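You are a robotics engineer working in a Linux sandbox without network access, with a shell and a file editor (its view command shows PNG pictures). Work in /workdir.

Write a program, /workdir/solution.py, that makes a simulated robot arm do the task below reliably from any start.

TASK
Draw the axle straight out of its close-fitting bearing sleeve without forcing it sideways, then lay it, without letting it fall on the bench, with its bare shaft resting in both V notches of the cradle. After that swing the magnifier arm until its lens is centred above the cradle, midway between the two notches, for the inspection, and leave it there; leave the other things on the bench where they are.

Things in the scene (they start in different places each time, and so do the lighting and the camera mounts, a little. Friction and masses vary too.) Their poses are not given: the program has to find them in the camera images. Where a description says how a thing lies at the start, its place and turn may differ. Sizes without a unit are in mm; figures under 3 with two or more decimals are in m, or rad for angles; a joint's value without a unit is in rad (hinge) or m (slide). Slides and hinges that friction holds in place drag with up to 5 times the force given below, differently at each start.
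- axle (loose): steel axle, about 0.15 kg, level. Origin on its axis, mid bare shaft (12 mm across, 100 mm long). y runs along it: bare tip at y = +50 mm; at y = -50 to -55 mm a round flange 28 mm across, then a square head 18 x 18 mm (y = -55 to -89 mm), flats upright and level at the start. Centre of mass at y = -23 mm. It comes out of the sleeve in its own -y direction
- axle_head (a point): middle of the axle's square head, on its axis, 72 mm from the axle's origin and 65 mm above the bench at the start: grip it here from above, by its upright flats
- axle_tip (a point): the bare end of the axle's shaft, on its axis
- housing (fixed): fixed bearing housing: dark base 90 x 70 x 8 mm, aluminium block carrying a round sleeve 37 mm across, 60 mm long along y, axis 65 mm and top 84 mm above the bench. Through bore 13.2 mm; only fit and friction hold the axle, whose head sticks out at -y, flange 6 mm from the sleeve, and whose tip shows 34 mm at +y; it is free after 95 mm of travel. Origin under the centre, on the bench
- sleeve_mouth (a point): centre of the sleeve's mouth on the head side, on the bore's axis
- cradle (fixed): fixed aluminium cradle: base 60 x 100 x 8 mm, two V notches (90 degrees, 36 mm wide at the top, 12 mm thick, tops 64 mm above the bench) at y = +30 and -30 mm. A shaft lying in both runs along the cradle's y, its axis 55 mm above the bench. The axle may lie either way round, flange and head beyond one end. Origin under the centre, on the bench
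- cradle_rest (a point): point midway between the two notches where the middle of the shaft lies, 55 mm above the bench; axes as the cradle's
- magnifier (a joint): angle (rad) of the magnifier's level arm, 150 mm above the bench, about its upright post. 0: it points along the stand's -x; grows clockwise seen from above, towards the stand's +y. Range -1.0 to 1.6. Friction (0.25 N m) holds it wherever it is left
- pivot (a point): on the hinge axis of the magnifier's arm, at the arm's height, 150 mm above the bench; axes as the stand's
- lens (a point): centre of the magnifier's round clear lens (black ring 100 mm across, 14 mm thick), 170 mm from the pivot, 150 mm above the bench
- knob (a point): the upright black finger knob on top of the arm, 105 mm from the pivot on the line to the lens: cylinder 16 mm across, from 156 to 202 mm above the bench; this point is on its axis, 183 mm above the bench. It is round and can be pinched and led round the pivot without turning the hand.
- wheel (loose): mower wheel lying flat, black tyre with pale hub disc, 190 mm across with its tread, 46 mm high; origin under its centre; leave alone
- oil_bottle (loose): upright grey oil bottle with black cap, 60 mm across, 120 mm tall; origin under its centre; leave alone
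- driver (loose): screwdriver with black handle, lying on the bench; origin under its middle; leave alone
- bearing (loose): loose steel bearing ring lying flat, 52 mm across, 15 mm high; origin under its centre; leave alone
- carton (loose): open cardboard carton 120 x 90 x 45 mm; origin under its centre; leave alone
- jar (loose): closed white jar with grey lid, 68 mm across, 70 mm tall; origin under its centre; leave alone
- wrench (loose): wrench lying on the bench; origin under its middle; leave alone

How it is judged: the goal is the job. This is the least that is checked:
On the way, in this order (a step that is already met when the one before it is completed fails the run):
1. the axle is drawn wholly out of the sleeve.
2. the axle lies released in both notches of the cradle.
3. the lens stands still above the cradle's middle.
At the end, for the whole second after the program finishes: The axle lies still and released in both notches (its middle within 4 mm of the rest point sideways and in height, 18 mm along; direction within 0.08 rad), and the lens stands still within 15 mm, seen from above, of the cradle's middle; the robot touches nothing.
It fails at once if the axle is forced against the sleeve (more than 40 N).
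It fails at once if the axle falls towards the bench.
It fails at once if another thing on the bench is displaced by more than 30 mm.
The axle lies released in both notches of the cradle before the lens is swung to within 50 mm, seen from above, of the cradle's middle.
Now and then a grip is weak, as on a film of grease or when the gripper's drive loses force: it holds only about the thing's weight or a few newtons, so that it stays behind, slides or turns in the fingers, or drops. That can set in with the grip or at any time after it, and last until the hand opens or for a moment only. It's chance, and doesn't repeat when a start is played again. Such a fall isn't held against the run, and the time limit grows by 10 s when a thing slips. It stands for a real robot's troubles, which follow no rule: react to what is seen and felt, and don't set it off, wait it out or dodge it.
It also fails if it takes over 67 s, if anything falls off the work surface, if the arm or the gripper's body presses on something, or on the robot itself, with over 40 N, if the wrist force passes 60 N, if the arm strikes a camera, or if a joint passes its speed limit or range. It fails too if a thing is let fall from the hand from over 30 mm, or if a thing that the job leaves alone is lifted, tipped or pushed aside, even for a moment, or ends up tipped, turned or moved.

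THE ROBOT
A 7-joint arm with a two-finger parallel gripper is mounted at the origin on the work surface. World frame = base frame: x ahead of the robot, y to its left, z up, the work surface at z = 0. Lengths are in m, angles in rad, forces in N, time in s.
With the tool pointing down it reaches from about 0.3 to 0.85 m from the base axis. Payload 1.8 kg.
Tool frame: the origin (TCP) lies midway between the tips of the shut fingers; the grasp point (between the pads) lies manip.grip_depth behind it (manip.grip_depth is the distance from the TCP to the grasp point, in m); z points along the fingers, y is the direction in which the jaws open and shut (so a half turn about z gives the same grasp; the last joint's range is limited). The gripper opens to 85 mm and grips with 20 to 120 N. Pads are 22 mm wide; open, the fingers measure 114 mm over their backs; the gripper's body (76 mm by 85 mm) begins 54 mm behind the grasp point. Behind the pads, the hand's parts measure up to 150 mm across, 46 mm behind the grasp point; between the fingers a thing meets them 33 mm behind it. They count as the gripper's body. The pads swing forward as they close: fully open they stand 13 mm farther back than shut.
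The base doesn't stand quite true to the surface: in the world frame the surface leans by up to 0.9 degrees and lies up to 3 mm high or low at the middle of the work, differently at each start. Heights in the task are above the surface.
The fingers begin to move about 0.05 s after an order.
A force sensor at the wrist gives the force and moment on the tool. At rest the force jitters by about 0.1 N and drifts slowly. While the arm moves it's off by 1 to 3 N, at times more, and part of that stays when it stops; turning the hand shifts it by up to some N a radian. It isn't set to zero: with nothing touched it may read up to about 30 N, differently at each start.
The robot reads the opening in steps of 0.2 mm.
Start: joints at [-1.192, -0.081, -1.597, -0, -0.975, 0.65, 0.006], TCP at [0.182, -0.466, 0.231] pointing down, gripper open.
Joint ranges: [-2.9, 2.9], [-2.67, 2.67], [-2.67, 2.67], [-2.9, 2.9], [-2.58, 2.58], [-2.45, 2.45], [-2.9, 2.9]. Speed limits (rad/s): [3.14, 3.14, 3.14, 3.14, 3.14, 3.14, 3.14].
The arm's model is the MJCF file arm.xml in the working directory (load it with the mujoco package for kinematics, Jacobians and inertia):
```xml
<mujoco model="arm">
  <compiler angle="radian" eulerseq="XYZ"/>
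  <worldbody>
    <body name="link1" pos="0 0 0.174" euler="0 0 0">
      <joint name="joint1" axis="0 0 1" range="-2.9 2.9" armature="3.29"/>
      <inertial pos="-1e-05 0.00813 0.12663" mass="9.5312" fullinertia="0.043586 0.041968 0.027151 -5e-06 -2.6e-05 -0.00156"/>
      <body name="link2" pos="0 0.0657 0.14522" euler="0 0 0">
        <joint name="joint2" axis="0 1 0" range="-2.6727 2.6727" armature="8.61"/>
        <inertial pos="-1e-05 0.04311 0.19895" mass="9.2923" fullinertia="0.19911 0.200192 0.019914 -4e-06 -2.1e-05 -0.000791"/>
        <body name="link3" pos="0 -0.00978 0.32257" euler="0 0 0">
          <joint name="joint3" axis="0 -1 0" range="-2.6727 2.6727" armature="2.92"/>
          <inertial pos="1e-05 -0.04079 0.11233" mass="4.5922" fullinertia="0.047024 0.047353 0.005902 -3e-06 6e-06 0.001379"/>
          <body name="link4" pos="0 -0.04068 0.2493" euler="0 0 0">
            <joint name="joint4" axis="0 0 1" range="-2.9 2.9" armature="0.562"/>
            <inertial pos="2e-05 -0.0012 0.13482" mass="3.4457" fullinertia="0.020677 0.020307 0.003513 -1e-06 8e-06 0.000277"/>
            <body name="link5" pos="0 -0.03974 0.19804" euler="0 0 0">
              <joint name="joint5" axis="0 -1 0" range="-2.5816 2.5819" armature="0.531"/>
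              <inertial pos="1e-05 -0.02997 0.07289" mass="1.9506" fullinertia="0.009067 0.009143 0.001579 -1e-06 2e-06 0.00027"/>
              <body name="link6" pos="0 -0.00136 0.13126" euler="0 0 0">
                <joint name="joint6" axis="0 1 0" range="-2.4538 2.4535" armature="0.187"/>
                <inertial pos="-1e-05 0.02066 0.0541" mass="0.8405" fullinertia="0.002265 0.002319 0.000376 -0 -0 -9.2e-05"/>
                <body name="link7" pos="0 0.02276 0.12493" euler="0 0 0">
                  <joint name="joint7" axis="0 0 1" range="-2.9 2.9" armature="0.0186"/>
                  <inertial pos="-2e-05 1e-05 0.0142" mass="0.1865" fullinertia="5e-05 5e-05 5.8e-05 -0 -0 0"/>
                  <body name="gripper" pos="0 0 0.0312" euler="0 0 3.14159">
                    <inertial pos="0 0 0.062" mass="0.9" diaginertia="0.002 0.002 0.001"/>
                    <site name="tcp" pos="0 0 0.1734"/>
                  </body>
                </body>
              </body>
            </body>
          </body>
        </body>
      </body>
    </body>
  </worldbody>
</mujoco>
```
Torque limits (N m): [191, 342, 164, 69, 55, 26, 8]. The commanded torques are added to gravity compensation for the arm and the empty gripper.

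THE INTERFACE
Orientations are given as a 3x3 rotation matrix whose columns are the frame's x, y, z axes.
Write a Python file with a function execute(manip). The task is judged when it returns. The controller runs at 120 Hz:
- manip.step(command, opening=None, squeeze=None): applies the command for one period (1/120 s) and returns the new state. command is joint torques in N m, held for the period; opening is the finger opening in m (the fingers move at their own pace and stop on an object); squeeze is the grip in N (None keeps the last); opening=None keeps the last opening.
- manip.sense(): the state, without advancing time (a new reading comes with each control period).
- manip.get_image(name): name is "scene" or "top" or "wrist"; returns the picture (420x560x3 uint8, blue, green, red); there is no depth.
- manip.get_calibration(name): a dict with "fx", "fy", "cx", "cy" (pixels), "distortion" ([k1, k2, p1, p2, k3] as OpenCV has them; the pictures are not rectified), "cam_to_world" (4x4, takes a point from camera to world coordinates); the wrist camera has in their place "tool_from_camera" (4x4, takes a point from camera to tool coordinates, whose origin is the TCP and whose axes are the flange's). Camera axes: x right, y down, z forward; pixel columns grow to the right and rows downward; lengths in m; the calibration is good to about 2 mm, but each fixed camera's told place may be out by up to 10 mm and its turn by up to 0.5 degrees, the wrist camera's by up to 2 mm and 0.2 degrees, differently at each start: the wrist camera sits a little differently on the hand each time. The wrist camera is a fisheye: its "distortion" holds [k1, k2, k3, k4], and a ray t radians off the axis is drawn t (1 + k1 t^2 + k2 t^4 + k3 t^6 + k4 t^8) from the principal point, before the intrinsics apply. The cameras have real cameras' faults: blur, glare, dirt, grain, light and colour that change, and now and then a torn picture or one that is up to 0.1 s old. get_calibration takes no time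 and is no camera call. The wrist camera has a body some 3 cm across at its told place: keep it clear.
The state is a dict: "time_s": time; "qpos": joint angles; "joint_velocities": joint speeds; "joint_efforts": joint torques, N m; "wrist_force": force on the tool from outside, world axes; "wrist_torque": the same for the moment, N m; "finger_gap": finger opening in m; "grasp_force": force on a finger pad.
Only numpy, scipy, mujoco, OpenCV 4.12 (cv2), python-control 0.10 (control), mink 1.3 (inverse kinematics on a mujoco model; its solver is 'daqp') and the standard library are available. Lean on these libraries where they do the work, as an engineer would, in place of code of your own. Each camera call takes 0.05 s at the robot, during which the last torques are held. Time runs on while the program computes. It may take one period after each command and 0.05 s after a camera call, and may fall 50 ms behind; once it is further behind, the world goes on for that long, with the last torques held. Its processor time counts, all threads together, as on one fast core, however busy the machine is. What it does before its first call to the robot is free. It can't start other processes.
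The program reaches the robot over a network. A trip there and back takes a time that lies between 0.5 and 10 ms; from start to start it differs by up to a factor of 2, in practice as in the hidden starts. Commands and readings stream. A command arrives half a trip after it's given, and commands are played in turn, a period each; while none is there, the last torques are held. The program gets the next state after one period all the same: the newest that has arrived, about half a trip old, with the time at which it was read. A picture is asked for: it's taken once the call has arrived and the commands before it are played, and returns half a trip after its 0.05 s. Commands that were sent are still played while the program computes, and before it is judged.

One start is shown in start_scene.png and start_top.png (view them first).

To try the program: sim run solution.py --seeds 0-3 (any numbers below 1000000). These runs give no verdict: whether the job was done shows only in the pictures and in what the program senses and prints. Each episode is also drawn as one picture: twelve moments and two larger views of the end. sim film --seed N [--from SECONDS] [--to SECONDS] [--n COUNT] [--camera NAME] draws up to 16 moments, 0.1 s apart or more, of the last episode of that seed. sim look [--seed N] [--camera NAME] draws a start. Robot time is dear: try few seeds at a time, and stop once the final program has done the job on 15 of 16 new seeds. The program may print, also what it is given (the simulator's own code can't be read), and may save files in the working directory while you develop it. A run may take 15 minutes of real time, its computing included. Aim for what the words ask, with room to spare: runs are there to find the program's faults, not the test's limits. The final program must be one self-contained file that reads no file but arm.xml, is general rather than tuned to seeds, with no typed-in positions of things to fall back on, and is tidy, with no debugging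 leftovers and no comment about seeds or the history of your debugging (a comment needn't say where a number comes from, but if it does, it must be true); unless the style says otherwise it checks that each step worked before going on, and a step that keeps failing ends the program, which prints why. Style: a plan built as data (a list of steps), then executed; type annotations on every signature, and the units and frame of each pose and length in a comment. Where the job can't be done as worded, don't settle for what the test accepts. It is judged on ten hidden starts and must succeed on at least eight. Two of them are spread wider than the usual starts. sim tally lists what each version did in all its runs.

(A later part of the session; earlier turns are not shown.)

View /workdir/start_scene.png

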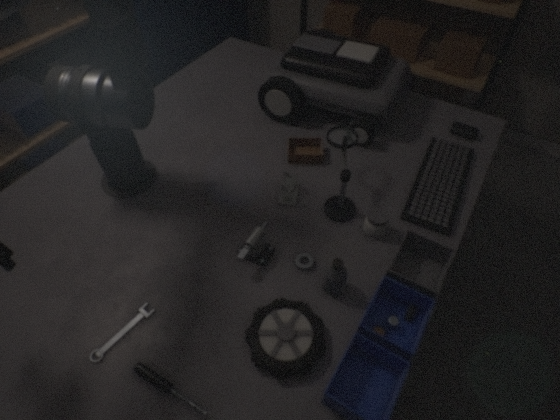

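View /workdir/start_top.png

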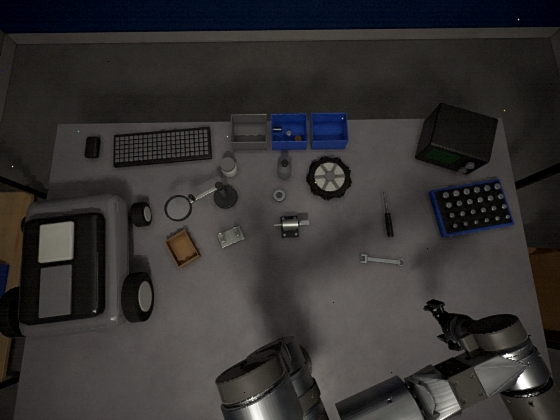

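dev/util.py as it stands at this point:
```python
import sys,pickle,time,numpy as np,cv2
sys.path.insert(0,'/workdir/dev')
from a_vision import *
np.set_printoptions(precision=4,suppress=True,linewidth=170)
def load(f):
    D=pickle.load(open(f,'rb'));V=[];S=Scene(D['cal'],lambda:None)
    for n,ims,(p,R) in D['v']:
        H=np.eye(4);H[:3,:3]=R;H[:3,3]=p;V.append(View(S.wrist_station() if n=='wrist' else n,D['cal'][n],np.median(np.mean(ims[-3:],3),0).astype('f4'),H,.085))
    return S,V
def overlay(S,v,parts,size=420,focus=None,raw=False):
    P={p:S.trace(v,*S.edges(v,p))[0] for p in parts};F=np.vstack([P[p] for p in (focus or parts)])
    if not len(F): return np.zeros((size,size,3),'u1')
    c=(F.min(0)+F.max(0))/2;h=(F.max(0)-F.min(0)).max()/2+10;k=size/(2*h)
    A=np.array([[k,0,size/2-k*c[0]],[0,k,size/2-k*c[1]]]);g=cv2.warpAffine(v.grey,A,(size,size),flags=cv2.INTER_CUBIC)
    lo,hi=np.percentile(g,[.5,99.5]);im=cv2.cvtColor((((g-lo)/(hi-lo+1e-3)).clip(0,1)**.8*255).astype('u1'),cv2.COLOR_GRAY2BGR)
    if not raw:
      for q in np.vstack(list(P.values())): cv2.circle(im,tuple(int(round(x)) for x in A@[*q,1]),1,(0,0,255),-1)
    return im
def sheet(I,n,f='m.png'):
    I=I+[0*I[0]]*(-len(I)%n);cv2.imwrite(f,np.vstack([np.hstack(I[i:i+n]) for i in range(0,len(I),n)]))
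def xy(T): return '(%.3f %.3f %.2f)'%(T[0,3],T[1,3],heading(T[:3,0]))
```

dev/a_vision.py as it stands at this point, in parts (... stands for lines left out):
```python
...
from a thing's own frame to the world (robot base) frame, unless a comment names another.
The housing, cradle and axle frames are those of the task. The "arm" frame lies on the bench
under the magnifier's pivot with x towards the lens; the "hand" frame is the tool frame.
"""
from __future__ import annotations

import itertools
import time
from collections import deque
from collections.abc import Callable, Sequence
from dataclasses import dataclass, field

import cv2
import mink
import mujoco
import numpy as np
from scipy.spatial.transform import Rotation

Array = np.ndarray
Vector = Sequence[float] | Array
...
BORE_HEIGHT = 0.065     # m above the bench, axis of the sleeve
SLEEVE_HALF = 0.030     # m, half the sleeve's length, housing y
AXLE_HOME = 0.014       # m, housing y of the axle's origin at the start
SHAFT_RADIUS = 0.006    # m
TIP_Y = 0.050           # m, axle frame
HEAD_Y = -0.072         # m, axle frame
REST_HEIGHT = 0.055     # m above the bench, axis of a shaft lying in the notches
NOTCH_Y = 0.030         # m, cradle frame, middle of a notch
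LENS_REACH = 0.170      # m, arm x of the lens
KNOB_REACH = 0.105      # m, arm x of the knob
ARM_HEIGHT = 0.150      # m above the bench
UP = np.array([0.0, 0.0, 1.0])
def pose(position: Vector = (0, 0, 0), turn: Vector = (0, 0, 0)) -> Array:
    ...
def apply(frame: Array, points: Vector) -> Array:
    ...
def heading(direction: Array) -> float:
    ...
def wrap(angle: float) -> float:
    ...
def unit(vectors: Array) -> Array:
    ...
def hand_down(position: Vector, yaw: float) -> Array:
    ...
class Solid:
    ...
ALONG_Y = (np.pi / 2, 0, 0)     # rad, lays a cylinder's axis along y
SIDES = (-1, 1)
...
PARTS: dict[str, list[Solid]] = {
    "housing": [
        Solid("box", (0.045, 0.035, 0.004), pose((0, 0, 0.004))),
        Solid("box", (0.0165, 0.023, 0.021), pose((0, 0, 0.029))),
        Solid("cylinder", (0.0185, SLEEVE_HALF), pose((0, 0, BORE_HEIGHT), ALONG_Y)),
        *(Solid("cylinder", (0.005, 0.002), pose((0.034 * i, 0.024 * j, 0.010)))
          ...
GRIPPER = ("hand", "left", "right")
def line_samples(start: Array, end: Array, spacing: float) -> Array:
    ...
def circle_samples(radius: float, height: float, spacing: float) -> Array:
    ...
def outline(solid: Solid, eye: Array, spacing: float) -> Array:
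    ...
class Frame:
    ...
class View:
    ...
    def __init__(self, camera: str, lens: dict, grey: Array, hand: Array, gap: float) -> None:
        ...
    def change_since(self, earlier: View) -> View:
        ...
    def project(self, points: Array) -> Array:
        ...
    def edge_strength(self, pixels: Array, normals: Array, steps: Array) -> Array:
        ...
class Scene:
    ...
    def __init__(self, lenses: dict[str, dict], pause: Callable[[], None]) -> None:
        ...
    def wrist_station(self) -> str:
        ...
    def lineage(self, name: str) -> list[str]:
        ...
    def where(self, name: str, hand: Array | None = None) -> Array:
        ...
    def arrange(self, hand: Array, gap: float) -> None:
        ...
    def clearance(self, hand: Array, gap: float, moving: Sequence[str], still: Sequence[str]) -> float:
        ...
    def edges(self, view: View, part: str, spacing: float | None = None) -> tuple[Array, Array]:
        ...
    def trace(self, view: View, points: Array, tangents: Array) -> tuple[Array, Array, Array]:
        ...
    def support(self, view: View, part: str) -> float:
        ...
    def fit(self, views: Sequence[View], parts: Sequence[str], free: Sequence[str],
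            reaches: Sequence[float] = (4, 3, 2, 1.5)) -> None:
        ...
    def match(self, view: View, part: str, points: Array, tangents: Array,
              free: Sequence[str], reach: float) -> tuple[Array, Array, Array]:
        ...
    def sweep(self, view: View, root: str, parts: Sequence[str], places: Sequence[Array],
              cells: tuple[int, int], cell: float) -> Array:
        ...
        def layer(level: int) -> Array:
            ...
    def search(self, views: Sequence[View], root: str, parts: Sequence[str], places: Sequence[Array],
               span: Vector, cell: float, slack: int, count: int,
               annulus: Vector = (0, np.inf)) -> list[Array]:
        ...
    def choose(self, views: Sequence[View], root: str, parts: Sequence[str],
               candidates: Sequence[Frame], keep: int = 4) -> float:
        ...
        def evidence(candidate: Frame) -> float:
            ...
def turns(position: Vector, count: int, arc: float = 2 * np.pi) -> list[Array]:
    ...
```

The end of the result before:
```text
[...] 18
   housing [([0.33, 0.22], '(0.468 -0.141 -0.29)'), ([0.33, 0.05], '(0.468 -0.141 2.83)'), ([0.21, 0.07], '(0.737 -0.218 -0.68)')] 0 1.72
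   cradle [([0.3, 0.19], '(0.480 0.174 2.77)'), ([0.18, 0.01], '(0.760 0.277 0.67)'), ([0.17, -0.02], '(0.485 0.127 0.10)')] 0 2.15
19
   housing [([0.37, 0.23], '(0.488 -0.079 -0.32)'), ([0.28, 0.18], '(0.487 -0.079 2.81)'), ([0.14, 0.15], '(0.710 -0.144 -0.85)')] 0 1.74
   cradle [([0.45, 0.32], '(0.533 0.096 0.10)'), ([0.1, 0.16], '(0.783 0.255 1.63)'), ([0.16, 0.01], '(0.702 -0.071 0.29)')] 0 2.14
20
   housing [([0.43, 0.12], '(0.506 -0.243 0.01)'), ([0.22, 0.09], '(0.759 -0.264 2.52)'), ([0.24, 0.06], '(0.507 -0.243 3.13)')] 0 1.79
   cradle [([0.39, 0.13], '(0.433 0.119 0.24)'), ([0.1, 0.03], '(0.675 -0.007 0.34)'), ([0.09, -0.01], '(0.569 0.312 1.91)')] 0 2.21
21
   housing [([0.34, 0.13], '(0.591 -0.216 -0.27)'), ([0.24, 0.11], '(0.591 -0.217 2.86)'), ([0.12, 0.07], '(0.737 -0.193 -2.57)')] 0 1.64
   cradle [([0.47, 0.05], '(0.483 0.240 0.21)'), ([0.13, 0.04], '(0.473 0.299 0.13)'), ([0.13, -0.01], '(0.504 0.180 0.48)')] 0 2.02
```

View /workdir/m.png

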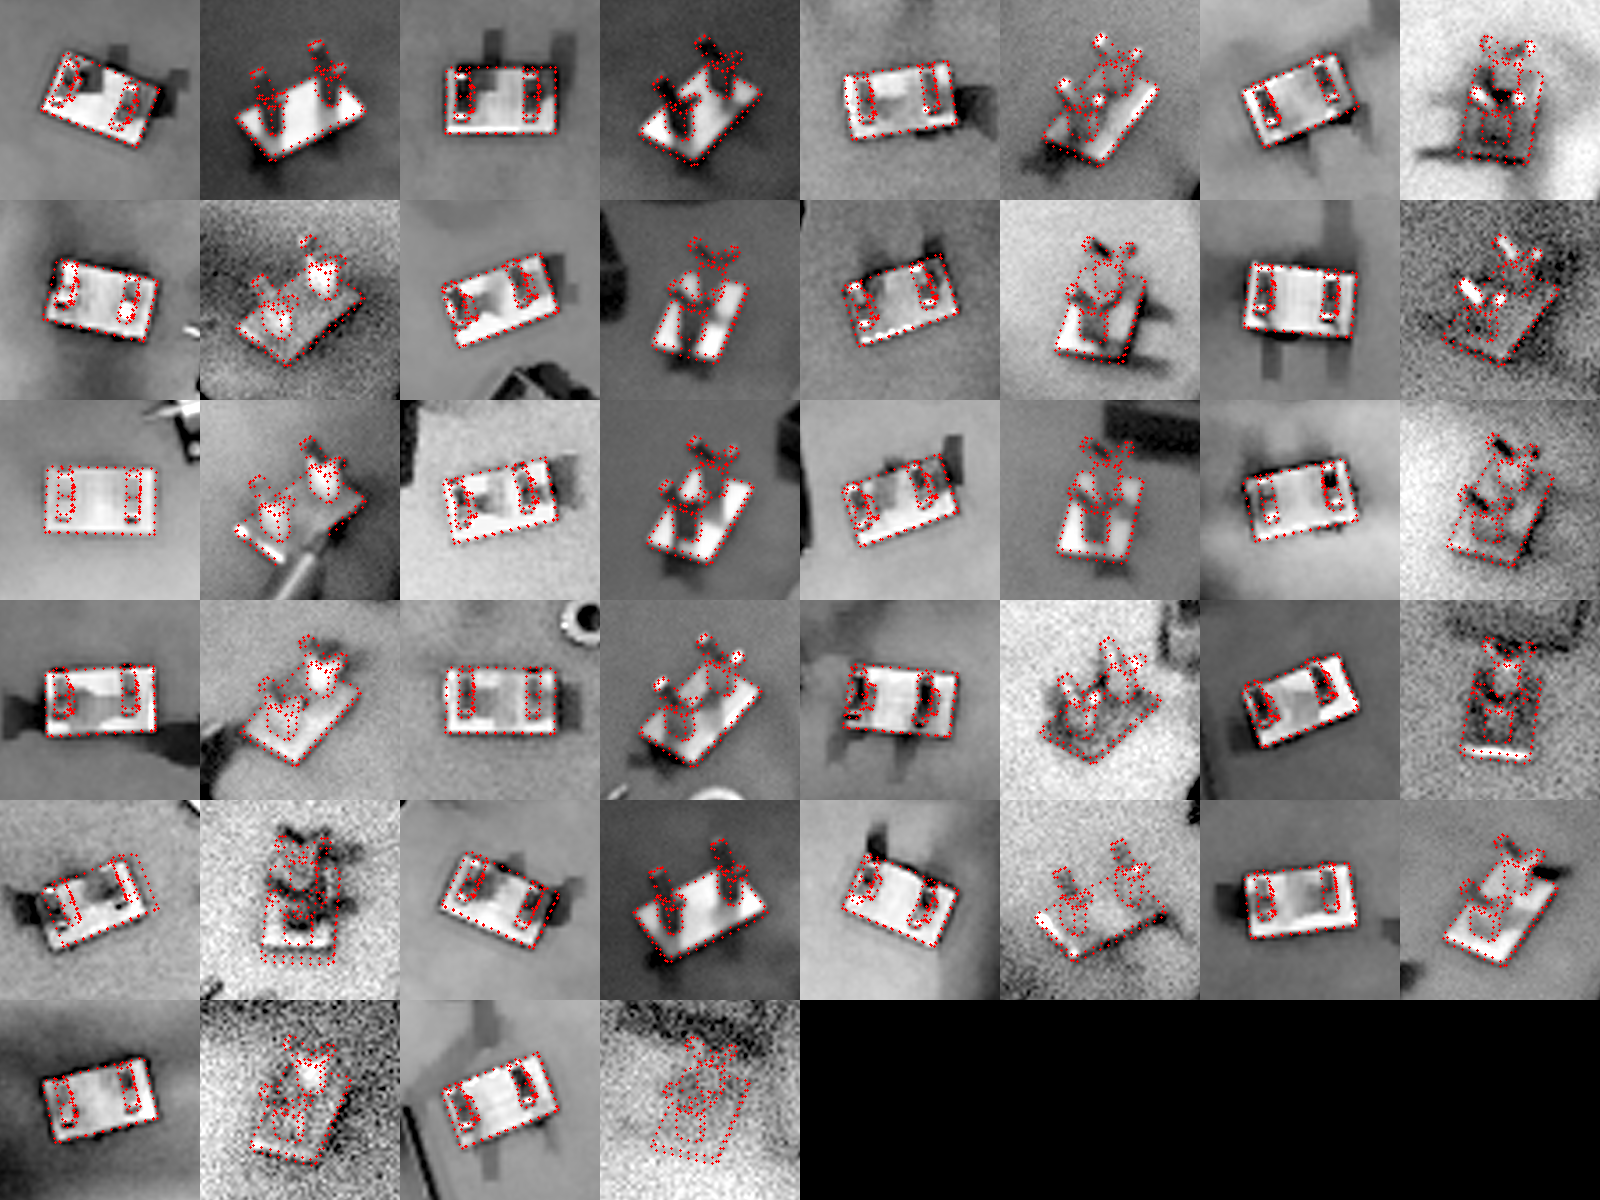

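```bash
cd /workdir; cat > dev/b_robot.py <<'E'

# ------------------------------------------------------------------------------- robot

PERIOD = 1 / 120    # s
# Joint friction as measured in free motion: dry (N m) and, roughly, viscous (N m s/rad).
DRY_FRICTION = np.array([8.0, 15.5, 9.7, 2.5, 2.45, 0.93, 0.36])
VISCOUS_FRICTION = np.array([4.0, 3.0, 2.0, 1.0, 1.0, 0.5, 0.2])
GAIN_INERTIA = np.diag([0, 0, 0, 0.2, 0.2, 0.1, 0.012])     # kg m^2, stiffens the light wrist joints
STIFFNESS, DAMPING, INTEGRAL = 400.0, 34.0, 4.0             # 1/s^2, 1/s, 1/s
YAW_LIMIT = 2.75    # rad, how far the hand may turn from facing away from the base
YIELD_RATE = 0.0008     # m/s per N, how readily the hand gives way to a force
BUMP_FORCE = 25.0   # N, ends a move that should meet nothing


class StepFailed(Exception):
    """A step did not achieve what it should; the message says why."""


def relative_yaw(hand: Array) -> float:
    """Turn (rad) of a hand pose (world) from facing straight away from the base."""
    return wrap(heading(hand[:3, 0]) - heading(hand[:3, 3]))


def blend(start: Array, end: Array, share: float) -> Array:
    """Hand pose (world) part of the way along a straight move that keeps the last joint in range."""
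    yaws = [heading(p[:3, 3]) + relative_yaw(p) for p in (start, end)]
    leans = [cv2.Rodrigues(hand_down(UP, yaw)[:3, :3].T @ p[:3, :3])[0].ravel() for p, yaw in zip((start, end), yaws)]
    weights = np.array([1 - share, share])
    return hand_down(weights @ [start[:3, 3], end[:3, 3]], weights @ yaws) @ pose(turn=weights @ leans)


def move_time(start: Array, end: Array) -> float:
    """Comfortable duration (s) of a free move between two hand poses (world)."""
    distance = float(np.linalg.norm(end[:3, 3] - start[:3, 3]))
    turn = abs(relative_yaw(end) - relative_yaw(start))
    return max(0.3, 2.0 * distance ** 0.5, 3.2 * distance, turn ** 0.5, 0.85 * turn)


class Robot:
    """Computed-torque control of the hand's pose, with optional yielding to the wrist force."""

    def __init__(self, manip: Any) -> None:
        self.model = mujoco.MjModel.from_xml_path("arm.xml")
        self.model.opt.gravity[:] = 0       # the robot compensates gravity itself
        self.data = mujoco.MjData(self.model)
        self.reference = mink.Configuration(self.model)
        self.reach = mink.FrameTask("tcp", "site", 1.0, 0.5)
        self.posture = mink.PostureTask(self.model, 1e-4 * np.array([1, 1, 1, 30, 10, 10, 1]), gain=0.02)
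        self.limits = [mink.ConfigurationLimit(self.model, min_distance_from_limits=0.05),
                       mink.VelocityLimit(self.model, {f"joint{i + 1}": 2.6 for i in range(7)})]
        self.manip = manip
        self.state = manip.sense()
        self.reference.update(self.state["qpos"])
        self.posture.set_target(self.state["qpos"])
        self.target = self.hand                     # world pose that the hand is told to take
        self.speed = np.zeros(7)                    # rad/s, of the reference
        self.acceleration = np.zeros(7)             # rad/s^2, of the reference
        self.trim = np.zeros(7)                     # N m, integral action
        self.opening, self.squeeze = 0.085, 20.0    # m, N
        self.forces = deque([self.state["wrist_force"]], maxlen=16)     # N, world axes
        self.force_zero = self.state["wrist_force"]                     # N, world axes
        self.clock = time.process_time()            # s, processor time at the last command

    @property
    def hand(self) -> Array:
        """Measured world pose of the hand."""
        self.data.qpos[:] = self.state["qpos"]
        mujoco.mj_kinematics(self.model, self.data)
        result = pose(self.data.site("tcp").xpos)
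        result[:3, :3] = self.data.site("tcp").xmat.reshape(3, 3)
        return result

    @property
    def gap(self) -> float:
        """Measured finger opening (m)."""
        return float(self.state["finger_gap"])

    @property
    def force(self) -> Array:
        """Smoothed force on the hand (N, world axes) since the last tare."""
        return np.mean(list(self.forces)[-5:], axis=0) - self.force_zero

    def tick(self, target: Array) -> None:
        """Steer towards a hand pose (world) for one period."""
        self.target = target
        self.reach.set_target(mink.SE3.from_matrix(target))
        error = self.reference.q - self.state["qpos"]
        speed = mink.solve_ik(self.reference, [self.reach, self.posture], PERIOD, "daqp",
                              damping=1e-6, limits=self.limits)
        self.reference.integrate_inplace(speed, PERIOD)
        self.acceleration += 0.5 * (np.clip((speed - self.speed) / PERIOD, -10, 10) - self.acceleration)
        self.speed = speed
        feedback = STIFFNESS * error + DAMPING * (speed - self.state["joint_velocities"])
        self.data.qpos[:], self.data.qvel[:] = self.state["qpos"], speed
        self.data.qacc[:] = self.acceleration + feedback
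        mujoco.mj_inverse(self.model, self.data)
        spring = np.zeros(7)
        mujoco.mj_mulM(self.model, self.data, spring, STIFFNESS * error)
        spring += STIFFNESS * GAIN_INERTIA @ error
        self.trim = np.clip(self.trim + PERIOD * INTEGRAL * spring, -DRY_FRICTION - 1, DRY_FRICTION + 1)
        friction = 0.85 * DRY_FRICTION * np.tanh((speed + 3 * error) / 0.01) + VISCOUS_FRICTION * speed
        torque = self.data.qfrc_inverse + GAIN_INERTIA @ feedback + self.trim + friction
        self.state = self.manip.step(torque, self.opening, self.squeeze)
        self.forces.append(self.state["wrist_force"])
        self.clock = time.process_time()

    def hold(self, duration: float) -> None:
        """Stand still for `duration` (s)."""
        for _ in range(round(duration / PERIOD)):
            self.tick(self.target)

    def keep_up(self) -> None:
        """Stand still for as long as the program has computed since its last command."""
        self.hold(time.process_time() - self.clock)

    def tare(self) -> None:
        """Take the present wrist force as zero."""
        self.hold(0.2)
        self.force_zero = np.mean(self.forces, axis=0)

    def follow(self, path: Callable[[float], Array], duration: float,
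               soft: Vector = (0, 0, 0), stop: Callable[[], bool] | None = None,
               limit: float = BUMP_FORCE) -> bool:
        """Follow hand poses (world) from path(0) to path(1) in `duration` (s); False if stopped.

        The hand gives way along the tool axes marked in `soft`. A force above `limit` (N) fails.
        """
        give = np.zeros(3)      # m, tool frame
        for u in np.linspace(0, 1, round(duration / PERIOD) + 1)[1:]:
            load = self.force @ self.target[:3, :3] * soft
            give += PERIOD * YIELD_RATE * (load - np.clip(load, -1.5, 1.5))
            self.tick(path(u ** 3 * (10 - 15 * u + 6 * u * u)) @ pose(give))
            if np.linalg.norm(self.force) > limit:
                self.back_off()
                raise StepFailed(f"the hand met more than {limit:.0f} N")
            if stop and stop():
                return False
        return True

    def back_off(self) -> None:
        """Give way in every direction until the load is light."""
        self.target = self.hand
        self.reference.update(self.state["qpos"])
        for _ in range(round(0.5 / PERIOD)):
            self.tick(pose(PERIOD * YIELD_RATE * (self.force - np.clip(self.force, -4, 4))) @ self.target)

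    def move(self, goal: Array, duration: float = 0.0, **options: Any) -> bool:
        """Move straight to a hand pose (world) in at least `duration` (s); options as `follow`."""
        start = self.target
        return self.follow(partial(blend, start, goal), max(duration, move_time(start, goal)), **options)

    def set_fingers(self, opening: float, squeeze: float, soft: Vector = (0, 0, 0)) -> None:
        """Order an opening (m) and a grip (N), and wait until the fingers stand still."""
        self.opening, self.squeeze = opening, squeeze
        gaps: deque[float] = deque(maxlen=24)

        def still() -> bool:
            gaps.append(self.gap)
            return len(gaps) == gaps.maxlen and np.ptp(gaps) < 0.0005

        self.move(self.target, 2.0, soft=soft, stop=still, limit=45.0)

    def picture(self, camera: str) -> Array:
        """Grey median of three shots, which drops a torn or stale one."""
        shots = []
        for _ in range(3):
            shot = self.manip.get_image(camera)
            shots.append(cv2.transform(shot.astype(np.float32), np.full((1, 3), 1 / 3)))
            self.state = self.manip.sense()
            self.hold(2 * PERIOD)
        a, b, c = shots
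        return np.maximum(np.minimum(a, b), np.minimum(np.maximum(a, b), c))

E
cat > dev/c_task.py <<'E'

# -------------------------------------------------------------------------------- job

REACH = (0.25, 0.85)    # m from the base axis: the stretch of world x that is searched
SEARCH_WIDTH = 0.5      # m, searched to either side along world y
SAFE_HEIGHT = 0.25      # m, world z of the TCP that clears the magnifier's knob
CARRY_HEIGHT = 0.14     # m, world z of the TCP that clears everything but the magnifier
AXLE_OPENING = 0.044    # m, finger opening round the axle's head
GRIP_DEPTH = 0.012      # m, TCP below the axle's axis, which keeps the fingers above the wheel
GRIP_LEAD = 0.002       # m, TCP from the middle of the head towards the flange
INSET = 0.005           # m, tip-ward shift that puts the axle's weight well between the notches
KNOB_HEIGHT = 0.170     # m above the bench, TCP when it grips the knob
SEEN = 0.15             # least edge evidence for a part to count as seen

# Prior deviations of a frame along (m) and about (rad) its own x, y and z.
LOCKED = (0, 0, 0, 0, 0, 0)
ON_BENCH = (0.02, 0.02, 0, 0, 0, 0.3)
HINGED = (0, 0, 0, 0, 0, 0.3)
IN_SLEEVE = (0.0005, 0.01, 0.0005, 0.005, 0, 0.005)
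IN_HAND = (0.001, 0.005, 0.002, 0.1, 0, 0.01)
LOOSE = (0.01, 0.01, 0.004, 0.05, 0.3, 0.2)

MAGNIFIER = ("stand", "arm")
FIXTURES = ("housing", "cradle", *MAGNIFIER)
HEAD_FROM_HAND = hand_down((0, GRIP_LEAD, -GRIP_DEPTH), np.pi / 2)     # hand's pose in the head frame


def nudged(frame: Frame, axes: Sequence[int], step: float) -> list[Frame]:
    """Copies of a frame shifted by -1, 0 and 1 `step` (m or rad) on each of the given axes."""
    return [replace(frame, offset=frame.offset + step * np.array(signs) @ np.eye(6)[list(axes)])
            for signs in itertools.product((0, -1, 1), repeat=len(axes))]


def at_height(hand: Array, height: float) -> Array:
    """The same hand pose (world) with its TCP at world z = `height` (m)."""
    return pose((height - hand[2, 3]) * UP) @ hand


def within_turn(hand: Array) -> Array:
    """The nearest hand pose (world) whose turn the last joint can reach."""
    excess = relative_yaw(hand) - np.clip(relative_yaw(hand), -YAW_LIMIT, YAW_LIMIT)
    return hand @ pose(turn=(0, 0, excess))


def require(condition: bool, complaint: str) -> None:
    """Fail the present step unless the condition holds."""
    if not condition:
        raise StepFailed(complaint)


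class Job:
    """The steps of the task and what they share.

    The axle hangs from the frame "head" (middle of its square head, the axle's axes), whose
    parent says where the axle is: "housing", "hand", "cradle" or "bench".
    """

    def __init__(self, manip: Any) -> None:
        self.robot = Robot(manip)
        self.lenses = {name: manip.get_calibration(name) for name in ("top", "scene", "wrist")}
        self.scene = Scene(self.lenses, self.robot.keep_up)
        self.park = self.robot.target       # world pose of the hand, out of the fixed cameras' way
        self.survey: list[View] = []        # pictures of the untouched bench, fixed cameras first

    # Looking and moving

    def look(self, camera: str = "wrist") -> View:
        """Take a picture at rest."""
        self.robot.hold(0.15 if camera == "wrist" else 0)
        grey = self.robot.picture(camera)
        frame = self.scene.wrist_station() if camera == "wrist" else camera
        return View(frame, self.lenses[camera], grey, self.robot.hand, self.robot.gap)

    def camera_over(self, point: Array, yaw: float, height: float) -> Array:
        """Hand pose (world) at z = `height` (m) and `yaw` (rad), its camera over a world point (m)."""
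        ahead = self.lenses["wrist"]["tool_from_camera"][0, 3]
        return within_turn(hand_down((*point[:2], height), yaw) @ pose((-ahead, 0, 0)))

    @property
    def axle_place(self) -> str:
        """Where the axle is believed to be."""
        return self.scene.frames["head"].parent

    def room(self, hand: Array, things: Sequence[str] = FIXTURES) -> float:
        """Clearance (m) of the gripper and its load from `things` at a hand pose (world)."""
        moving = (*GRIPPER, "axle") if self.axle_place == "hand" else GRIPPER
        return self.scene.clearance(hand, AXLE_OPENING, moving, things)

    def travel(self, goal: Array, floor: float = CARRY_HEIGHT, **options: Any) -> bool:
        """Go to a hand pose (world), crossing the bench at world z >= `floor` (m); False if stopped."""
        start = self.robot.target
        for height in (floor, floor + SAFE_HEIGHT - CARRY_HEIGHT):
            ends = [at_height(p, max(p[2, 3], height)) for p in (start, goal)]
            rooms = [self.room(blend(*ends, share), MAGNIFIER) for share in np.linspace(0, 1, 20)]
            if min(rooms) >= min(0.025, rooms[0] - 0.002, rooms[-1] - 0.002):
                break
        return all(np.allclose(stop, self.robot.target, atol=5e-4) or self.robot.move(stop, **options)
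                   for stop in (*ends, goal))

    def look_from(self, choices: Sequence[Array]) -> View:
        """Take a wrist picture from the first hand pose (world) with room, else from higher up."""
        self.travel(next((p for p in choices if self.room(p) > 0.025), at_height(choices[0], SAFE_HEIGHT)))
        return self.look()

    def adjust(self) -> None:
        """Fit all parts found so far, the bench and the cameras to all survey pictures."""
        frames = self.scene.frames
        self.scene.fit(self.survey, [p for p in PARTS if p in frames], list(frames), (5, 4, 3, 2, 1.5))

    def register(self, view: View) -> None:
        """Line a fixed camera up with the parts as the other pictures place them."""
        frames = self.scene.frames
        self.scene.choose([view], view.camera, [p for p in PARTS if p in frames],
                          nudged(frames[view.camera], (0, 1), 0.006), keep=1)

    # Survey steps

    def find_fixtures(self) -> None:
        """Find the magnifier and the housing with its axle in the fixed cameras."""
        scene, self.robot.opening = self.scene, AXLE_OPENING
        if self.survey:
            self.travel(self.park)
        self.survey = views = [self.look("top"), self.look("scene")]
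        middle, span = (np.mean(REACH), 0, 0), (np.ptp(REACH) / 2, SEARCH_WIDTH)
        scene.frames["arm"] = Frame("stand", np.eye(4), LOCKED)
        places = scene.search(views[:1], "stand", MAGNIFIER, turns(middle, 90), span, 0.004, 0, 2)
        magnifier = scene.choose(views[:1], "stand", MAGNIFIER, [Frame("bench", p, ON_BENCH) for p in places])
        self.register(views[1])
        self.adjust()
        scene.frames["head"] = Frame("housing", pose((0, AXLE_HOME + HEAD_Y, BORE_HEIGHT)), IN_SLEEVE)
        scene.frames["axle"] = Frame("head", pose((0, -HEAD_Y, 0)), LOCKED)
        parts = ("housing", "axle")
        places = scene.search(views, "housing", parts, turns(middle, 40), span, 0.004, 2, 3)
        housing = scene.choose(views, "housing", parts, [Frame("bench", p @ flip, ON_BENCH)
                                                         for p in places for flip in turns((0, 0, 0), 2)], keep=6)
        self.adjust()
        require(magnifier > 2 * SEEN, "the magnifier was not seen")
        require(housing > SEEN, "the housing was not seen")

    def find_cradle(self) -> None:
        """Find the cradle on the circle that the lens sweeps, then measure it from close by."""
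        scene = self.scene
        pivot = scene.where("stand")[:3, 3] * (1, 1, 0)
        self.survey.append(self.look_from([self.camera_over(pivot - 0.1 * unit(pivot), heading(pivot), SAFE_HEIGHT)]))
        self.adjust()
        views = [*self.survey[:2], self.survey[-1]]
        places = scene.search(views, "cradle", ["cradle"], turns(pivot, 30, np.pi), (0.19, 0.19), 0.003, 1, 4,
                              (LENS_REACH - 0.015, LENS_REACH + 0.015))
        scene.choose(views, "cradle", ["cradle"], [Frame("bench", p, ON_BENCH) for p in places])
        self.survey.append(self.look_from([at_height(self.rest_pose() @ HEAD_FROM_HAND, CARRY_HEIGHT)]))
        evidence = scene.choose(self.survey, "cradle", ["cradle"], nudged(scene.frames["cradle"], (0, 1), 0.006), 3)
        self.adjust()
        require(evidence > SEEN, "the cradle was not seen")

    def measure_housing(self) -> None:
        """Measure the housing and its axle from beside and from above."""
        scene, parts = self.scene, ("housing", "axle")
        self.survey.append(self.look_from(self.beside_head()))
        place = np.linalg.inv(scene.where("bench")) @ scene.where("housing")
        candidates = [f for flip in turns((0, 0, 0), 2) for f in nudged(Frame("bench", place @ flip, ON_BENCH), (0, 1), 0.005)]
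        scene.choose([self.survey[0], self.survey[-1]], "housing", parts, candidates, 3)
        self.survey.append(self.look_from([self.above_head()]))
        self.adjust()
        for view in self.survey[:2]:
            self.register(view)
        self.adjust()
        require(scene.support(self.survey[-1], "housing") > SEEN, "the housing was not seen from close by")

    # The axle

    def grip_pose(self) -> Array:
        """Hand pose (world) that grips the axle's head, square to the bench."""
        bench = self.scene.where("bench")
        head = np.linalg.inv(bench) @ self.scene.where("head")
        hand = pose(head[:3, 3], (0, 0, heading(head[:3, 1]) - np.pi / 2)) @ HEAD_FROM_HAND
        return within_turn(bench @ hand)

    def above_head(self) -> Array:
        """Hand pose (world) from which the hand comes down on the axle's head."""
        return at_height(self.grip_pose(), CARRY_HEIGHT)

    def beside_head(self) -> list[Array]:
        """Hand poses (world) to either side of `above_head`, the one nearer the base first."""
        return sorted((self.above_head() @ pose((0, 0.08 * side, 0)) for side in SIDES),
                      key=lambda hand: abs(np.linalg.norm(hand[:2, 3]) - 0.45))

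    def rest_pose(self) -> Array:
        """World pose of the head when the axle is laid, the way round that suits the hand best."""
        heads = [self.scene.where("cradle") @ flip @ pose((0, HEAD_Y + INSET, REST_HEIGHT))
                 for flip in turns((0, 0, 0), 2)]

        def merit(head: Array) -> float:
            hand = head @ HEAD_FROM_HAND
            room = min(self.scene.clearance(p, AXLE_OPENING, GRIPPER, ("housing", *MAGNIFIER))
                       for p in (hand, at_height(hand, CARRY_HEIGHT)))
            turn = abs(relative_yaw(hand) - relative_yaw(self.scene.where("housing") @ HEAD_FROM_HAND))
            return min(room, 0.02) - 0.002 * turn - (abs(relative_yaw(hand)) > YAW_LIMIT)

        return max(heads, key=merit)

    def lost_grip(self) -> bool:
        """Whether the fingers have shut further than the head or the knob allows."""
        return self.robot.gap < 0.011

    def see_axle_in_hand(self, pitches: Vector) -> float:
        """Measure how the axle sits in the fingers, trying `pitches` (rad, tip down); return its pitch."""
        require(not self.lost_grip(), "the axle slipped out of the fingers")
        held = np.linalg.inv(HEAD_FROM_HAND)
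        candidates = [Frame("hand", held @ pose((0, slide, 0), (-pitch, 0, 0)), IN_HAND)
                      for pitch in pitches for slide in np.arange(-0.004, 0.026, 0.004)]
        view = self.look()
        self.scene.choose([view], "head", ["axle"], candidates)
        return self.axle_pitch()

    def axle_pitch(self) -> float:
        """How far (rad) the held axle points below the hand's x axis."""
        along = self.scene.where("head", np.eye(4))[:3, 1]
        return float(np.arctan2(along[2], along[0]))

    def grip_axle(self) -> None:
        """Come down on the head and close on it, giving way sideways."""
        robot, grip = self.robot, self.grip_pose()
        require(self.room(grip) > 0, "there is no room for the fingers at the axle's head")
        self.travel(self.above_head())
        robot.tare()
        robot.move(grip, 1.0, limit=15.0)
        robot.tare()
        robot.set_fingers(0.024, 20.0, soft=(0, 1, 0))
        robot.set_fingers(0.0, 20.0, soft=(0, 1, 0))
        robot.set_fingers(0.0, 80.0, soft=(0, 1, 1))
        require(0.015 < robot.gap < 0.0265, f"the fingers closed to {robot.gap * 1000:.0f} mm, not on the head")

    def draw_axle(self) -> None:
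        """Pull along the bore, giving way across it, and check by sight that the axle comes along."""
        robot, scene = self.robot, self.scene
        in_sleeve = self.axle_place == "housing"
        scene.frames["head"] = Frame("hand", np.linalg.inv(HEAD_FROM_HAND), IN_HAND)
        if not in_sleeve:
            return
        housing = scene.where("housing")

        def engaged() -> float:
            """How far (m) the tip lies behind the sleeve's mouth."""
            tip = apply(scene.where("axle", robot.hand), (0, TIP_Y, 0))
            return apply(np.linalg.inv(housing), tip)[1] + SLEEVE_HALF

        for goal, slide_allowed in ((0.035, 0.004), (-0.014, 0.02), (-0.014, 0.02)):     # m
            if engaged() > goal + 0.006:
                length = engaged() - goal
                robot.move(pose(-length * housing[:3, 1]) @ robot.target, 0.6 + length / 0.05,
                           soft=(0, 1, 1), stop=self.lost_grip, limit=33.0)
                self.see_axle_in_hand((0,) if goal > 0 else PITCHES)
                slide = scene.where("head", np.eye(4))[0, 3] + GRIP_LEAD
                require(slide < slide_allowed, f"the axle slid {slide * 1000:.0f} mm in the fingers")
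        require(engaged() < -0.005, "the axle is still in the sleeve")

    def laying_pose(self, pitch: float, rest: Array, head: Array) -> Array:
        """Hand pose (world) at which a shaft pitched tip down by `pitch` (rad) lies in the far notch.

        `rest` is the head's final world pose and `head` its position (m) in the hand frame.
        """
        apex = np.array([0, NOTCH_Y + 0.006 - HEAD_Y - INSET, -SHAFT_RADIUS * 2 ** 0.5])    # m, `rest` frame
        length = apex[1] - np.interp(pitch, (0.2, 0.7), (0, 0.02))
        lift = SHAFT_RADIUS * np.hypot(1, np.cos(pitch))
        place = apply(pose(apex, (-pitch, 0, 0)), (0, -length, lift))
        return rest @ hand_down(place, np.pi / 2) @ pose(-head)

    def lay_axle(self) -> None:
        """Carry the axle over the cradle and lower it until the notches bear it.

        The head comes down on an arc round the far notch, which levels an axle that droops.
        """
        robot, rest = self.robot, self.rest_pose()
        for _ in range(2):
            pitch = max(0.0, self.axle_pitch())
            head = self.scene.where("head", np.eye(4))[:3, 3]
            floor = CARRY_HEIGHT + (TIP_Y - HEAD_Y) * np.sin(pitch)
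            self.travel(at_height(self.laying_pose(pitch + 0.3, rest, head), floor), floor, stop=self.lost_grip)
            if self.see_axle_in_hand(PITCHES) < pitch + 0.3:
                break
        first = max(0.0, self.axle_pitch()) + 0.3
        head = self.scene.where("head", np.eye(4))[:3, 3]
        robot.move(self.laying_pose(first, rest, head), 0.9)
        robot.squeeze = 20.0
        robot.tare()

        def borne() -> bool:
            return robot.force[2] > 6.0 or self.lost_grip()

        if robot.follow(lambda share: self.laying_pose(first * (1 - share), rest, head), 0.8 + 2 * first,
                        soft=(0, 1, 0), stop=borne):
            robot.move(pose(-0.006 * UP) @ robot.target, 0.8, soft=(0, 1, 0), stop=borne)
        require(not self.lost_grip(), "the axle slipped out of the fingers")

    def release_axle(self) -> None:
        """Let go, and check by sight that the axle lies in both notches."""
        self.let_go()
        require(self.axle_place == "cradle" and self.axle_seated(), "the axle does not lie in both notches")

    def let_go(self) -> None:
        robot, scene = self.robot, self.scene
        head = np.linalg.inv(scene.where("cradle")) @ self.rest_pose()
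        robot.set_fingers(AXLE_OPENING, 20.0)
        scene.frames["head"] = Frame("cradle", head, LOOSE)
        robot.move(at_height(robot.target, CARRY_HEIGHT))
        views = [self.look(), self.look("scene")]
        require(scene.choose(views, "head", ["axle"], nudged(scene.frames["head"], (1,), 0.006)) > SEEN, "no axle")

    def axle_seated(self) -> bool:
        """Whether the axle's measured pose is that of a shaft lying in both notches."""
        axle = np.linalg.inv(self.scene.where("cradle")) @ self.scene.where("axle")
        miss = np.abs(axle[:3, 3] - REST_HEIGHT * UP)
        return bool(np.all(miss < (0.004, 0.015, 0.005)) and abs(axle[1, 1]) > np.cos(0.08))

    # The magnifier

    def swing_left(self) -> float:
        """Angle (rad, about z) from the magnifier's arm to the cradle's middle."""
        return heading(apply(np.linalg.inv(self.scene.where("arm")), self.scene.where("cradle")[:3, 3]))

    def knob_pose(self, swing: float) -> Array:
        """Hand pose (world) on the knob after a further `swing` (rad), jaws along its path."""
        arm = self.scene.where("arm")

        def hand(angle: float, yaw: float) -> Array:
            return arm @ pose(turn=angle * UP) @ hand_down((KNOB_REACH, 0, KNOB_HEIGHT), yaw)

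        yaw = 0.0 if abs(relative_yaw(hand(self.swing_left() / 2, 0.0))) < np.pi / 2 else np.pi
        return within_turn(hand(swing, yaw))

    def grip_knob(self) -> None:
        """Come down on the knob and pinch it."""
        robot, grip = self.robot, self.knob_pose(0.0)
        self.travel(at_height(grip, SAFE_HEIGHT), SAFE_HEIGHT)
        robot.tare()
        robot.move(grip, 0.9, limit=15.0)
        robot.tare()
        robot.set_fingers(0.0, 50.0, soft=(0, 1, 0))
        require(0.012 < robot.gap < 0.020, f"the fingers closed to {robot.gap * 1000:.0f} mm, not on the knob")

    def swing_lens(self) -> None:
        """Lead the knob round the pivot until the arm points at the cradle's middle."""
        robot, swing = self.robot, self.swing_left()
        held = np.linalg.inv(self.knob_pose(0.0)) @ robot.target
        robot.follow(lambda share: self.knob_pose(share * swing) @ held, 0.8 + 1.5 * abs(swing),
                     soft=(1, 0, 1), stop=self.lost_grip, limit=35.0)
        robot.hold(0.3)
        require(not self.lost_grip(), "the knob slipped out of the fingers")

    def find_lens(self) -> None:
        """Let go of the knob, rise, and measure the arm's angle."""
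        robot, scene = self.robot, self.scene
        robot.set_fingers(AXLE_OPENING, 20.0)
        middle = scene.where("cradle")[:3, 3]
        self.travel(self.camera_over(middle + 0.06 * unit(middle), heading(middle), SAFE_HEIGHT), SAFE_HEIGHT)
        candidates = [Frame("stand", place, HINGED) for place in turns((0, 0, 0), 120)]
        require(scene.choose([self.look()], "arm", ["arm"], candidates) > 2 * SEEN, "the lens was not seen")

    def check_lens(self) -> None:
        """Check by sight that the lens stands over the cradle's middle."""
        self.find_lens()
        miss = LENS_REACH * abs(self.swing_left())
        require(miss < 0.005, f"the lens stands {miss * 1000:.0f} mm from the cradle's middle")


@dataclass(frozen=True)
class Step:
    """One entry of the plan."""
    name: str
    action: Callable[[Job], None]       # raises StepFailed unless it worked
    retry_from: str                     # the step at which to go on after a failure


PLAN = [
    Step("find fixtures", Job.find_fixtures, "find fixtures"),
    Step("find cradle", Job.find_cradle, "find fixtures"),
    Step("measure housing", Job.measure_housing, "find fixtures"),
    Step("grip axle", Job.grip_axle, "grip axle"),
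    Step("draw axle", Job.draw_axle, "grip axle"),
    Step("lay axle", Job.lay_axle, "grip axle"),
    Step("release axle", Job.release_axle, "grip axle"),
    Step("grip knob", Job.grip_knob, "grip knob"),
    Step("swing lens", Job.swing_lens, "grip knob"),
    Step("check lens", Job.check_lens, "grip knob"),
]
ATTEMPTS = 1    # failures of one step that end the program
PITCHES = np.arange(0, 1.7, 0.15)


def execute(manip: Any) -> None:
    """Run the plan, going back after a failed step and giving up on one that keeps failing."""
    cv2.setNumThreads(1)
    job = Job(manip)
    names = [step.name for step in PLAN]
    failures: Counter[str] = Counter()
    index = 0
    while index < len(PLAN):
        step = PLAN[index]
        try:
            step.action(job)
            index += 1
        except StepFailed as failure:
            print(f"{job.robot.state['time_s']:.1f} s: '{step.name}' failed: {failure}")
            failures[step.name] += 1
            if failures[step.name] == ATTEMPTS:
                print(f"Giving up: '{step.name}' failed {ATTEMPTS} times.")
                return
            index = names.index(step.retry_from)
    print("Done: the axle lies in the cradle and the lens stands over it.")
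E
python - <<'E'
s=open('dev/a_vision.py').read()
s=s.replace("from collections import deque","from collections import Counter, deque").replace("dataclass, field\n","dataclass, field, replace\nfrom functools import partial\nfrom typing import Any\n")
open('dev/a_vision.py','w').write(s)
E
cat > dev/d_debug.py <<'E'


# ---- development instrumentation
import pickle as _pk
np.set_printoptions(precision=4,suppress=True,linewidth=170)
_L=[];_M=[];_I=[];_J=[];_V=[]
_tick=Robot.tick
def _t(self,target):
    _tick(self,target);s=self.state
    _L.append(np.r_[s['time_s'],target[:3,3],self.hand[:3,3],self.force@target[:3,:3],s['wrist_torque']@target[:3,:3],s['finger_gap'],s['grasp_force']])
Robot.tick=_t
_ch=Scene.choose
def _c(self,views,root,parts,cands,keep=4):
    r=_ch(self,views,root,parts,cands,keep);f=self.frames[root]
    if root in('head','arm','cradle','housing'):
        T=f.guess@pose(f.offset[:3],f.offset[3:])
        if root in('head','arm') or r<.25: print('   %.1f %s in %s ev %.2f'%(_L[-1][0],root,f.parent,r),np.round(T[:3,3]*1e3,1),np.round(T[:3,1],3))
        if root in('head','arm'): _I.append((root,list(views),{k:replace(v,offset=v.offset.copy()) for k,v in self.frames.items()}))
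    return r
Scene.choose=_c
def _w(st):
    def f(job):
        if not _J:_J.append(job)
        n=len(_L)
        try: return st.action(job)
        finally:
            A=np.array(_L[n:] or _L[-1:]);_M.append((st.name,A[-1,0]))
            if st.name not in('find fixtures','find cradle'): print('%.1f %s |F|max'%(A[-1,0],st.name),np.abs(A[:,7:10]).max(0).round(1),'gap %.1f'%(A[-1,13]*1e3))
            S=job.scene
            if st.name=='measure housing':
                _I.append(('survey',list(job.survey),{k:replace(v,offset=v.offset.copy()) for k,v in S.frames.items()}))
                print('   bench',S.frames['bench'].offset[2:5],'wrist',S.frames['wrist'].offset[:3],'r %.1f'%(1e3*np.linalg.norm((S.where('stand')-S.where('cradle'))[:3,3])))
            if st.name=='grip axle' and job.axle_place!='hand': print('   hand vs grip',(np.linalg.inv(job.grip_pose())@job.robot.hand)[:3,3].round(4)*1e3)
            if st.name=='lay axle': print('   hand vs rest',(np.linalg.inv(job.rest_pose()@HEAD_FROM_HAND)@job.robot.hand)[:3,3].round(4)*1e3,job.robot.force.round(1))
            if st.name=='check lens': print('   lens miss %.1f'%(170*job.swing_left()))
    return replace(st,action=f)
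PLAN=[_w(s) for s in PLAN]
_ex=execute
def execute(manip):
    try:_ex(manip)
    finally:
        k=int(abs(manip.get_calibration('top')['cam_to_world'][0,3])*1e6)
        _pk.dump(dict(L=np.array(_L),M=_M,cal=_J[0].lenses,I=[(n,[(v.camera,v.lens,v.grey.astype('f2'),v.hand,v.gap) for v in V],{k:(f.parent,f.guess,f.spread,f.offset) for k,f in F.items()}) for n,V,F in _I]),open(f'data/r{k}.pkl','wb'));print('ID',k)
E
cat > dev/run.sh <<'E'
#!/bin/bash
# usage: run.sh seeds [extra file]
cd /workdir; cat dev/a_vision.py dev/b_robot.py dev/c_task.py > solution.py; cat solution.py dev/d_debug.py $2 > dev/dbg.py
sim run dev/dbg.py --seeds $1 > dev/last.txt; cat dev/last.txt >> dev/all.txt
awk '/^seed [0-9]+:/{s=$2+0} / ID /{system("mv data/r"$2".pkl data/run"s".pkl")}' dev/last.txt
sed 's/(forces smoothed.*limit)//' dev/last.txt | grep -v -E "printed:| ID "
E
cat > dev/show.py <<'E'
from util import *
import matplotlib.pyplot as plt
D=pickle.load(open(f'data/run{sys.argv[1]}.pkl','rb'));L=D['L'];t=L[:,0]
if len(sys.argv)>3: L=L[(t>float(sys.argv[2]))&(t<float(sys.argv[3]))];t=L[:,0]
f,a=plt.subplots(6,1,figsize=(18,12),sharex=True)
for x,y,n in zip(a,[(L[:,1:4]-L[:,4:7])*1e3,L[:,7:10],L[:,10:13].clip(-.6,.6),L[:,13]*1e3,L[:,14],L[:,4:7]],['err','F tool','M tool','gap','grasp','pos']):
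    x.plot(t,y);x.set_ylabel(n);x.grid()
    for m,tt in D['M']: x.axvline(tt,c='k')
    x.set_xlim(t[0],t[-1])
plt.tight_layout();plt.savefig('m2.png',dpi=80)
I=[];S=Scene(D['cal'],lambda:None)
for n,V,F in D['I']:
    S.frames={k:Frame(*f) for k,f in F.items()};V=[View(c,l,g.astype('f4'),h,gp) for c,l,g,h,gp in V]
    if n=='survey': I+=[overlay(S,v,['cradle'],320) for v in V[:4]]+[overlay(S,v,['housing','axle'],320) for v in V[-2:]]
    else: I+=[overlay(S,v,['axle'] if n=='head' else ['arm'],320) for v in V]
sheet(I,5)
E
chmod +x dev/run.sh; time dev/run.sh 1-2
```

```text
seed 1: ran (36.27 s)
  peaks : {'wrist_N': 12.46, 'joint_speed': 0.69}
    11.7 measure housing |F|max [2.6 2.8 2.4] gap 44.0
       bench [ 0.0036 -0.0022  0.0076] wrist [0.0007 0.0001 0.0004] r 170.5
    14.3 grip axle |F|max [1.3 1.2 4.2] gap 16.1
       hand vs grip [-0.4  0.2 -0.6]
       16.6 head in hand ev 0.42 [ -5.4  -0.3 -11.7] [ 1.    -0.001  0.003]
       18.8 head in hand ev 0.50 [ -4.4  -0.2 -12. ] [ 0.999 -0.     0.035]
    18.8 draw axle |F|max [ 2.7  3.6 10.9] gap 16.1
       21.3 head in hand ev 0.58 [ -5.   -0.4 -11.9] [1.    0.002 0.021]
    23.6 lay axle |F|max [3.8 2.6 6.3] gap 16.1
       hand vs rest [ 3.8  1.2 -2.2] [-0.2 -0.1  6.3]
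       25.4 head in cradle ev 0.42 [  0.7 -68.2  55.7] [0.003 1.    0.016]
    25.4 release axle |F|max [2.6 1.9 7.3] gap 44.0
    30.1 grip knob |F|max [2.  1.4 8. ] gap 14.7
    32.6 swing lens |F|max [ 5.2  5.1 12.5] gap 14.7
       35.0 arm in stand ev 0.66 [0. 0. 0.] [-0.776  0.631  0.   ]
    35.0 check lens |F|max [2.5 3.4 2.6] gap 44.0
       lens miss 1.9
    Done: the axle lies in the cradle and the lens stands over it.
seed 2: ran (37.28 s)
  peaks : {'wrist_N': 11.72, 'joint_speed': 0.7}
    11.5 measure housing |F|max [1.9 2.3 1.8] gap 44.0
       bench [-0.0021  0.0082 -0.003 ] wrist [ 0.0001 -0.     -0.0001] r 168.9
    14.1 grip axle |F|max [1.2 1.3 4.3] gap 16.1
       hand vs grip [-0.3 -0.3 -0.5]
       16.4 head in hand ev 0.42 [ -3.8   0.  -11.9] [ 0.992 -0.003  0.124]
       18.5 head in hand ev 0.57 [ -6.5  -0.4 -13.6] [ 0.08  -0.001  0.997]
    18.5 draw axle |F|max [2.1 1.3 6.7] gap 16.1
       21.3 head in hand ev 0.60 [ -4.    0.2 -12.4] [ 0.999 -0.001  0.055]
    23.8 lay axle |F|max [3.1 2.8 6.2] gap 16.1
       hand vs rest [ 2.1 -0.2 -1.4] [-1.6  0.3  6.2]
       25.5 head in cradle ev 0.39 [ -0.4 -67.5  54.6] [0.009 1.    0.008]
    25.5 release axle |F|max [1.2 1.8 8.4] gap 44.0
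    30.6 grip knob |F|max [1.9 2.1 3.4] gap 14.7
    33.6 swing lens |F|max [ 4.8  6.3 12. ] gap 14.7
       36.0 arm in stand ev 0.72 [0. 0. 0.] [-0.942  0.337  0.   ]
    36.0 check lens |F|max [3.2 4.1 6. ] gap 44.0
       lens miss 0.1
    Done: the axle lies in the cradle and the lens stands over it.
seed 1 drawn, picture: /workdir/pics/film_26_1.png
seed 2 drawn, picture: /workdir/pics/film_26_2.png
2 run

real	1m16.412s
user	0m0.054s
sys	0m0.050s
```

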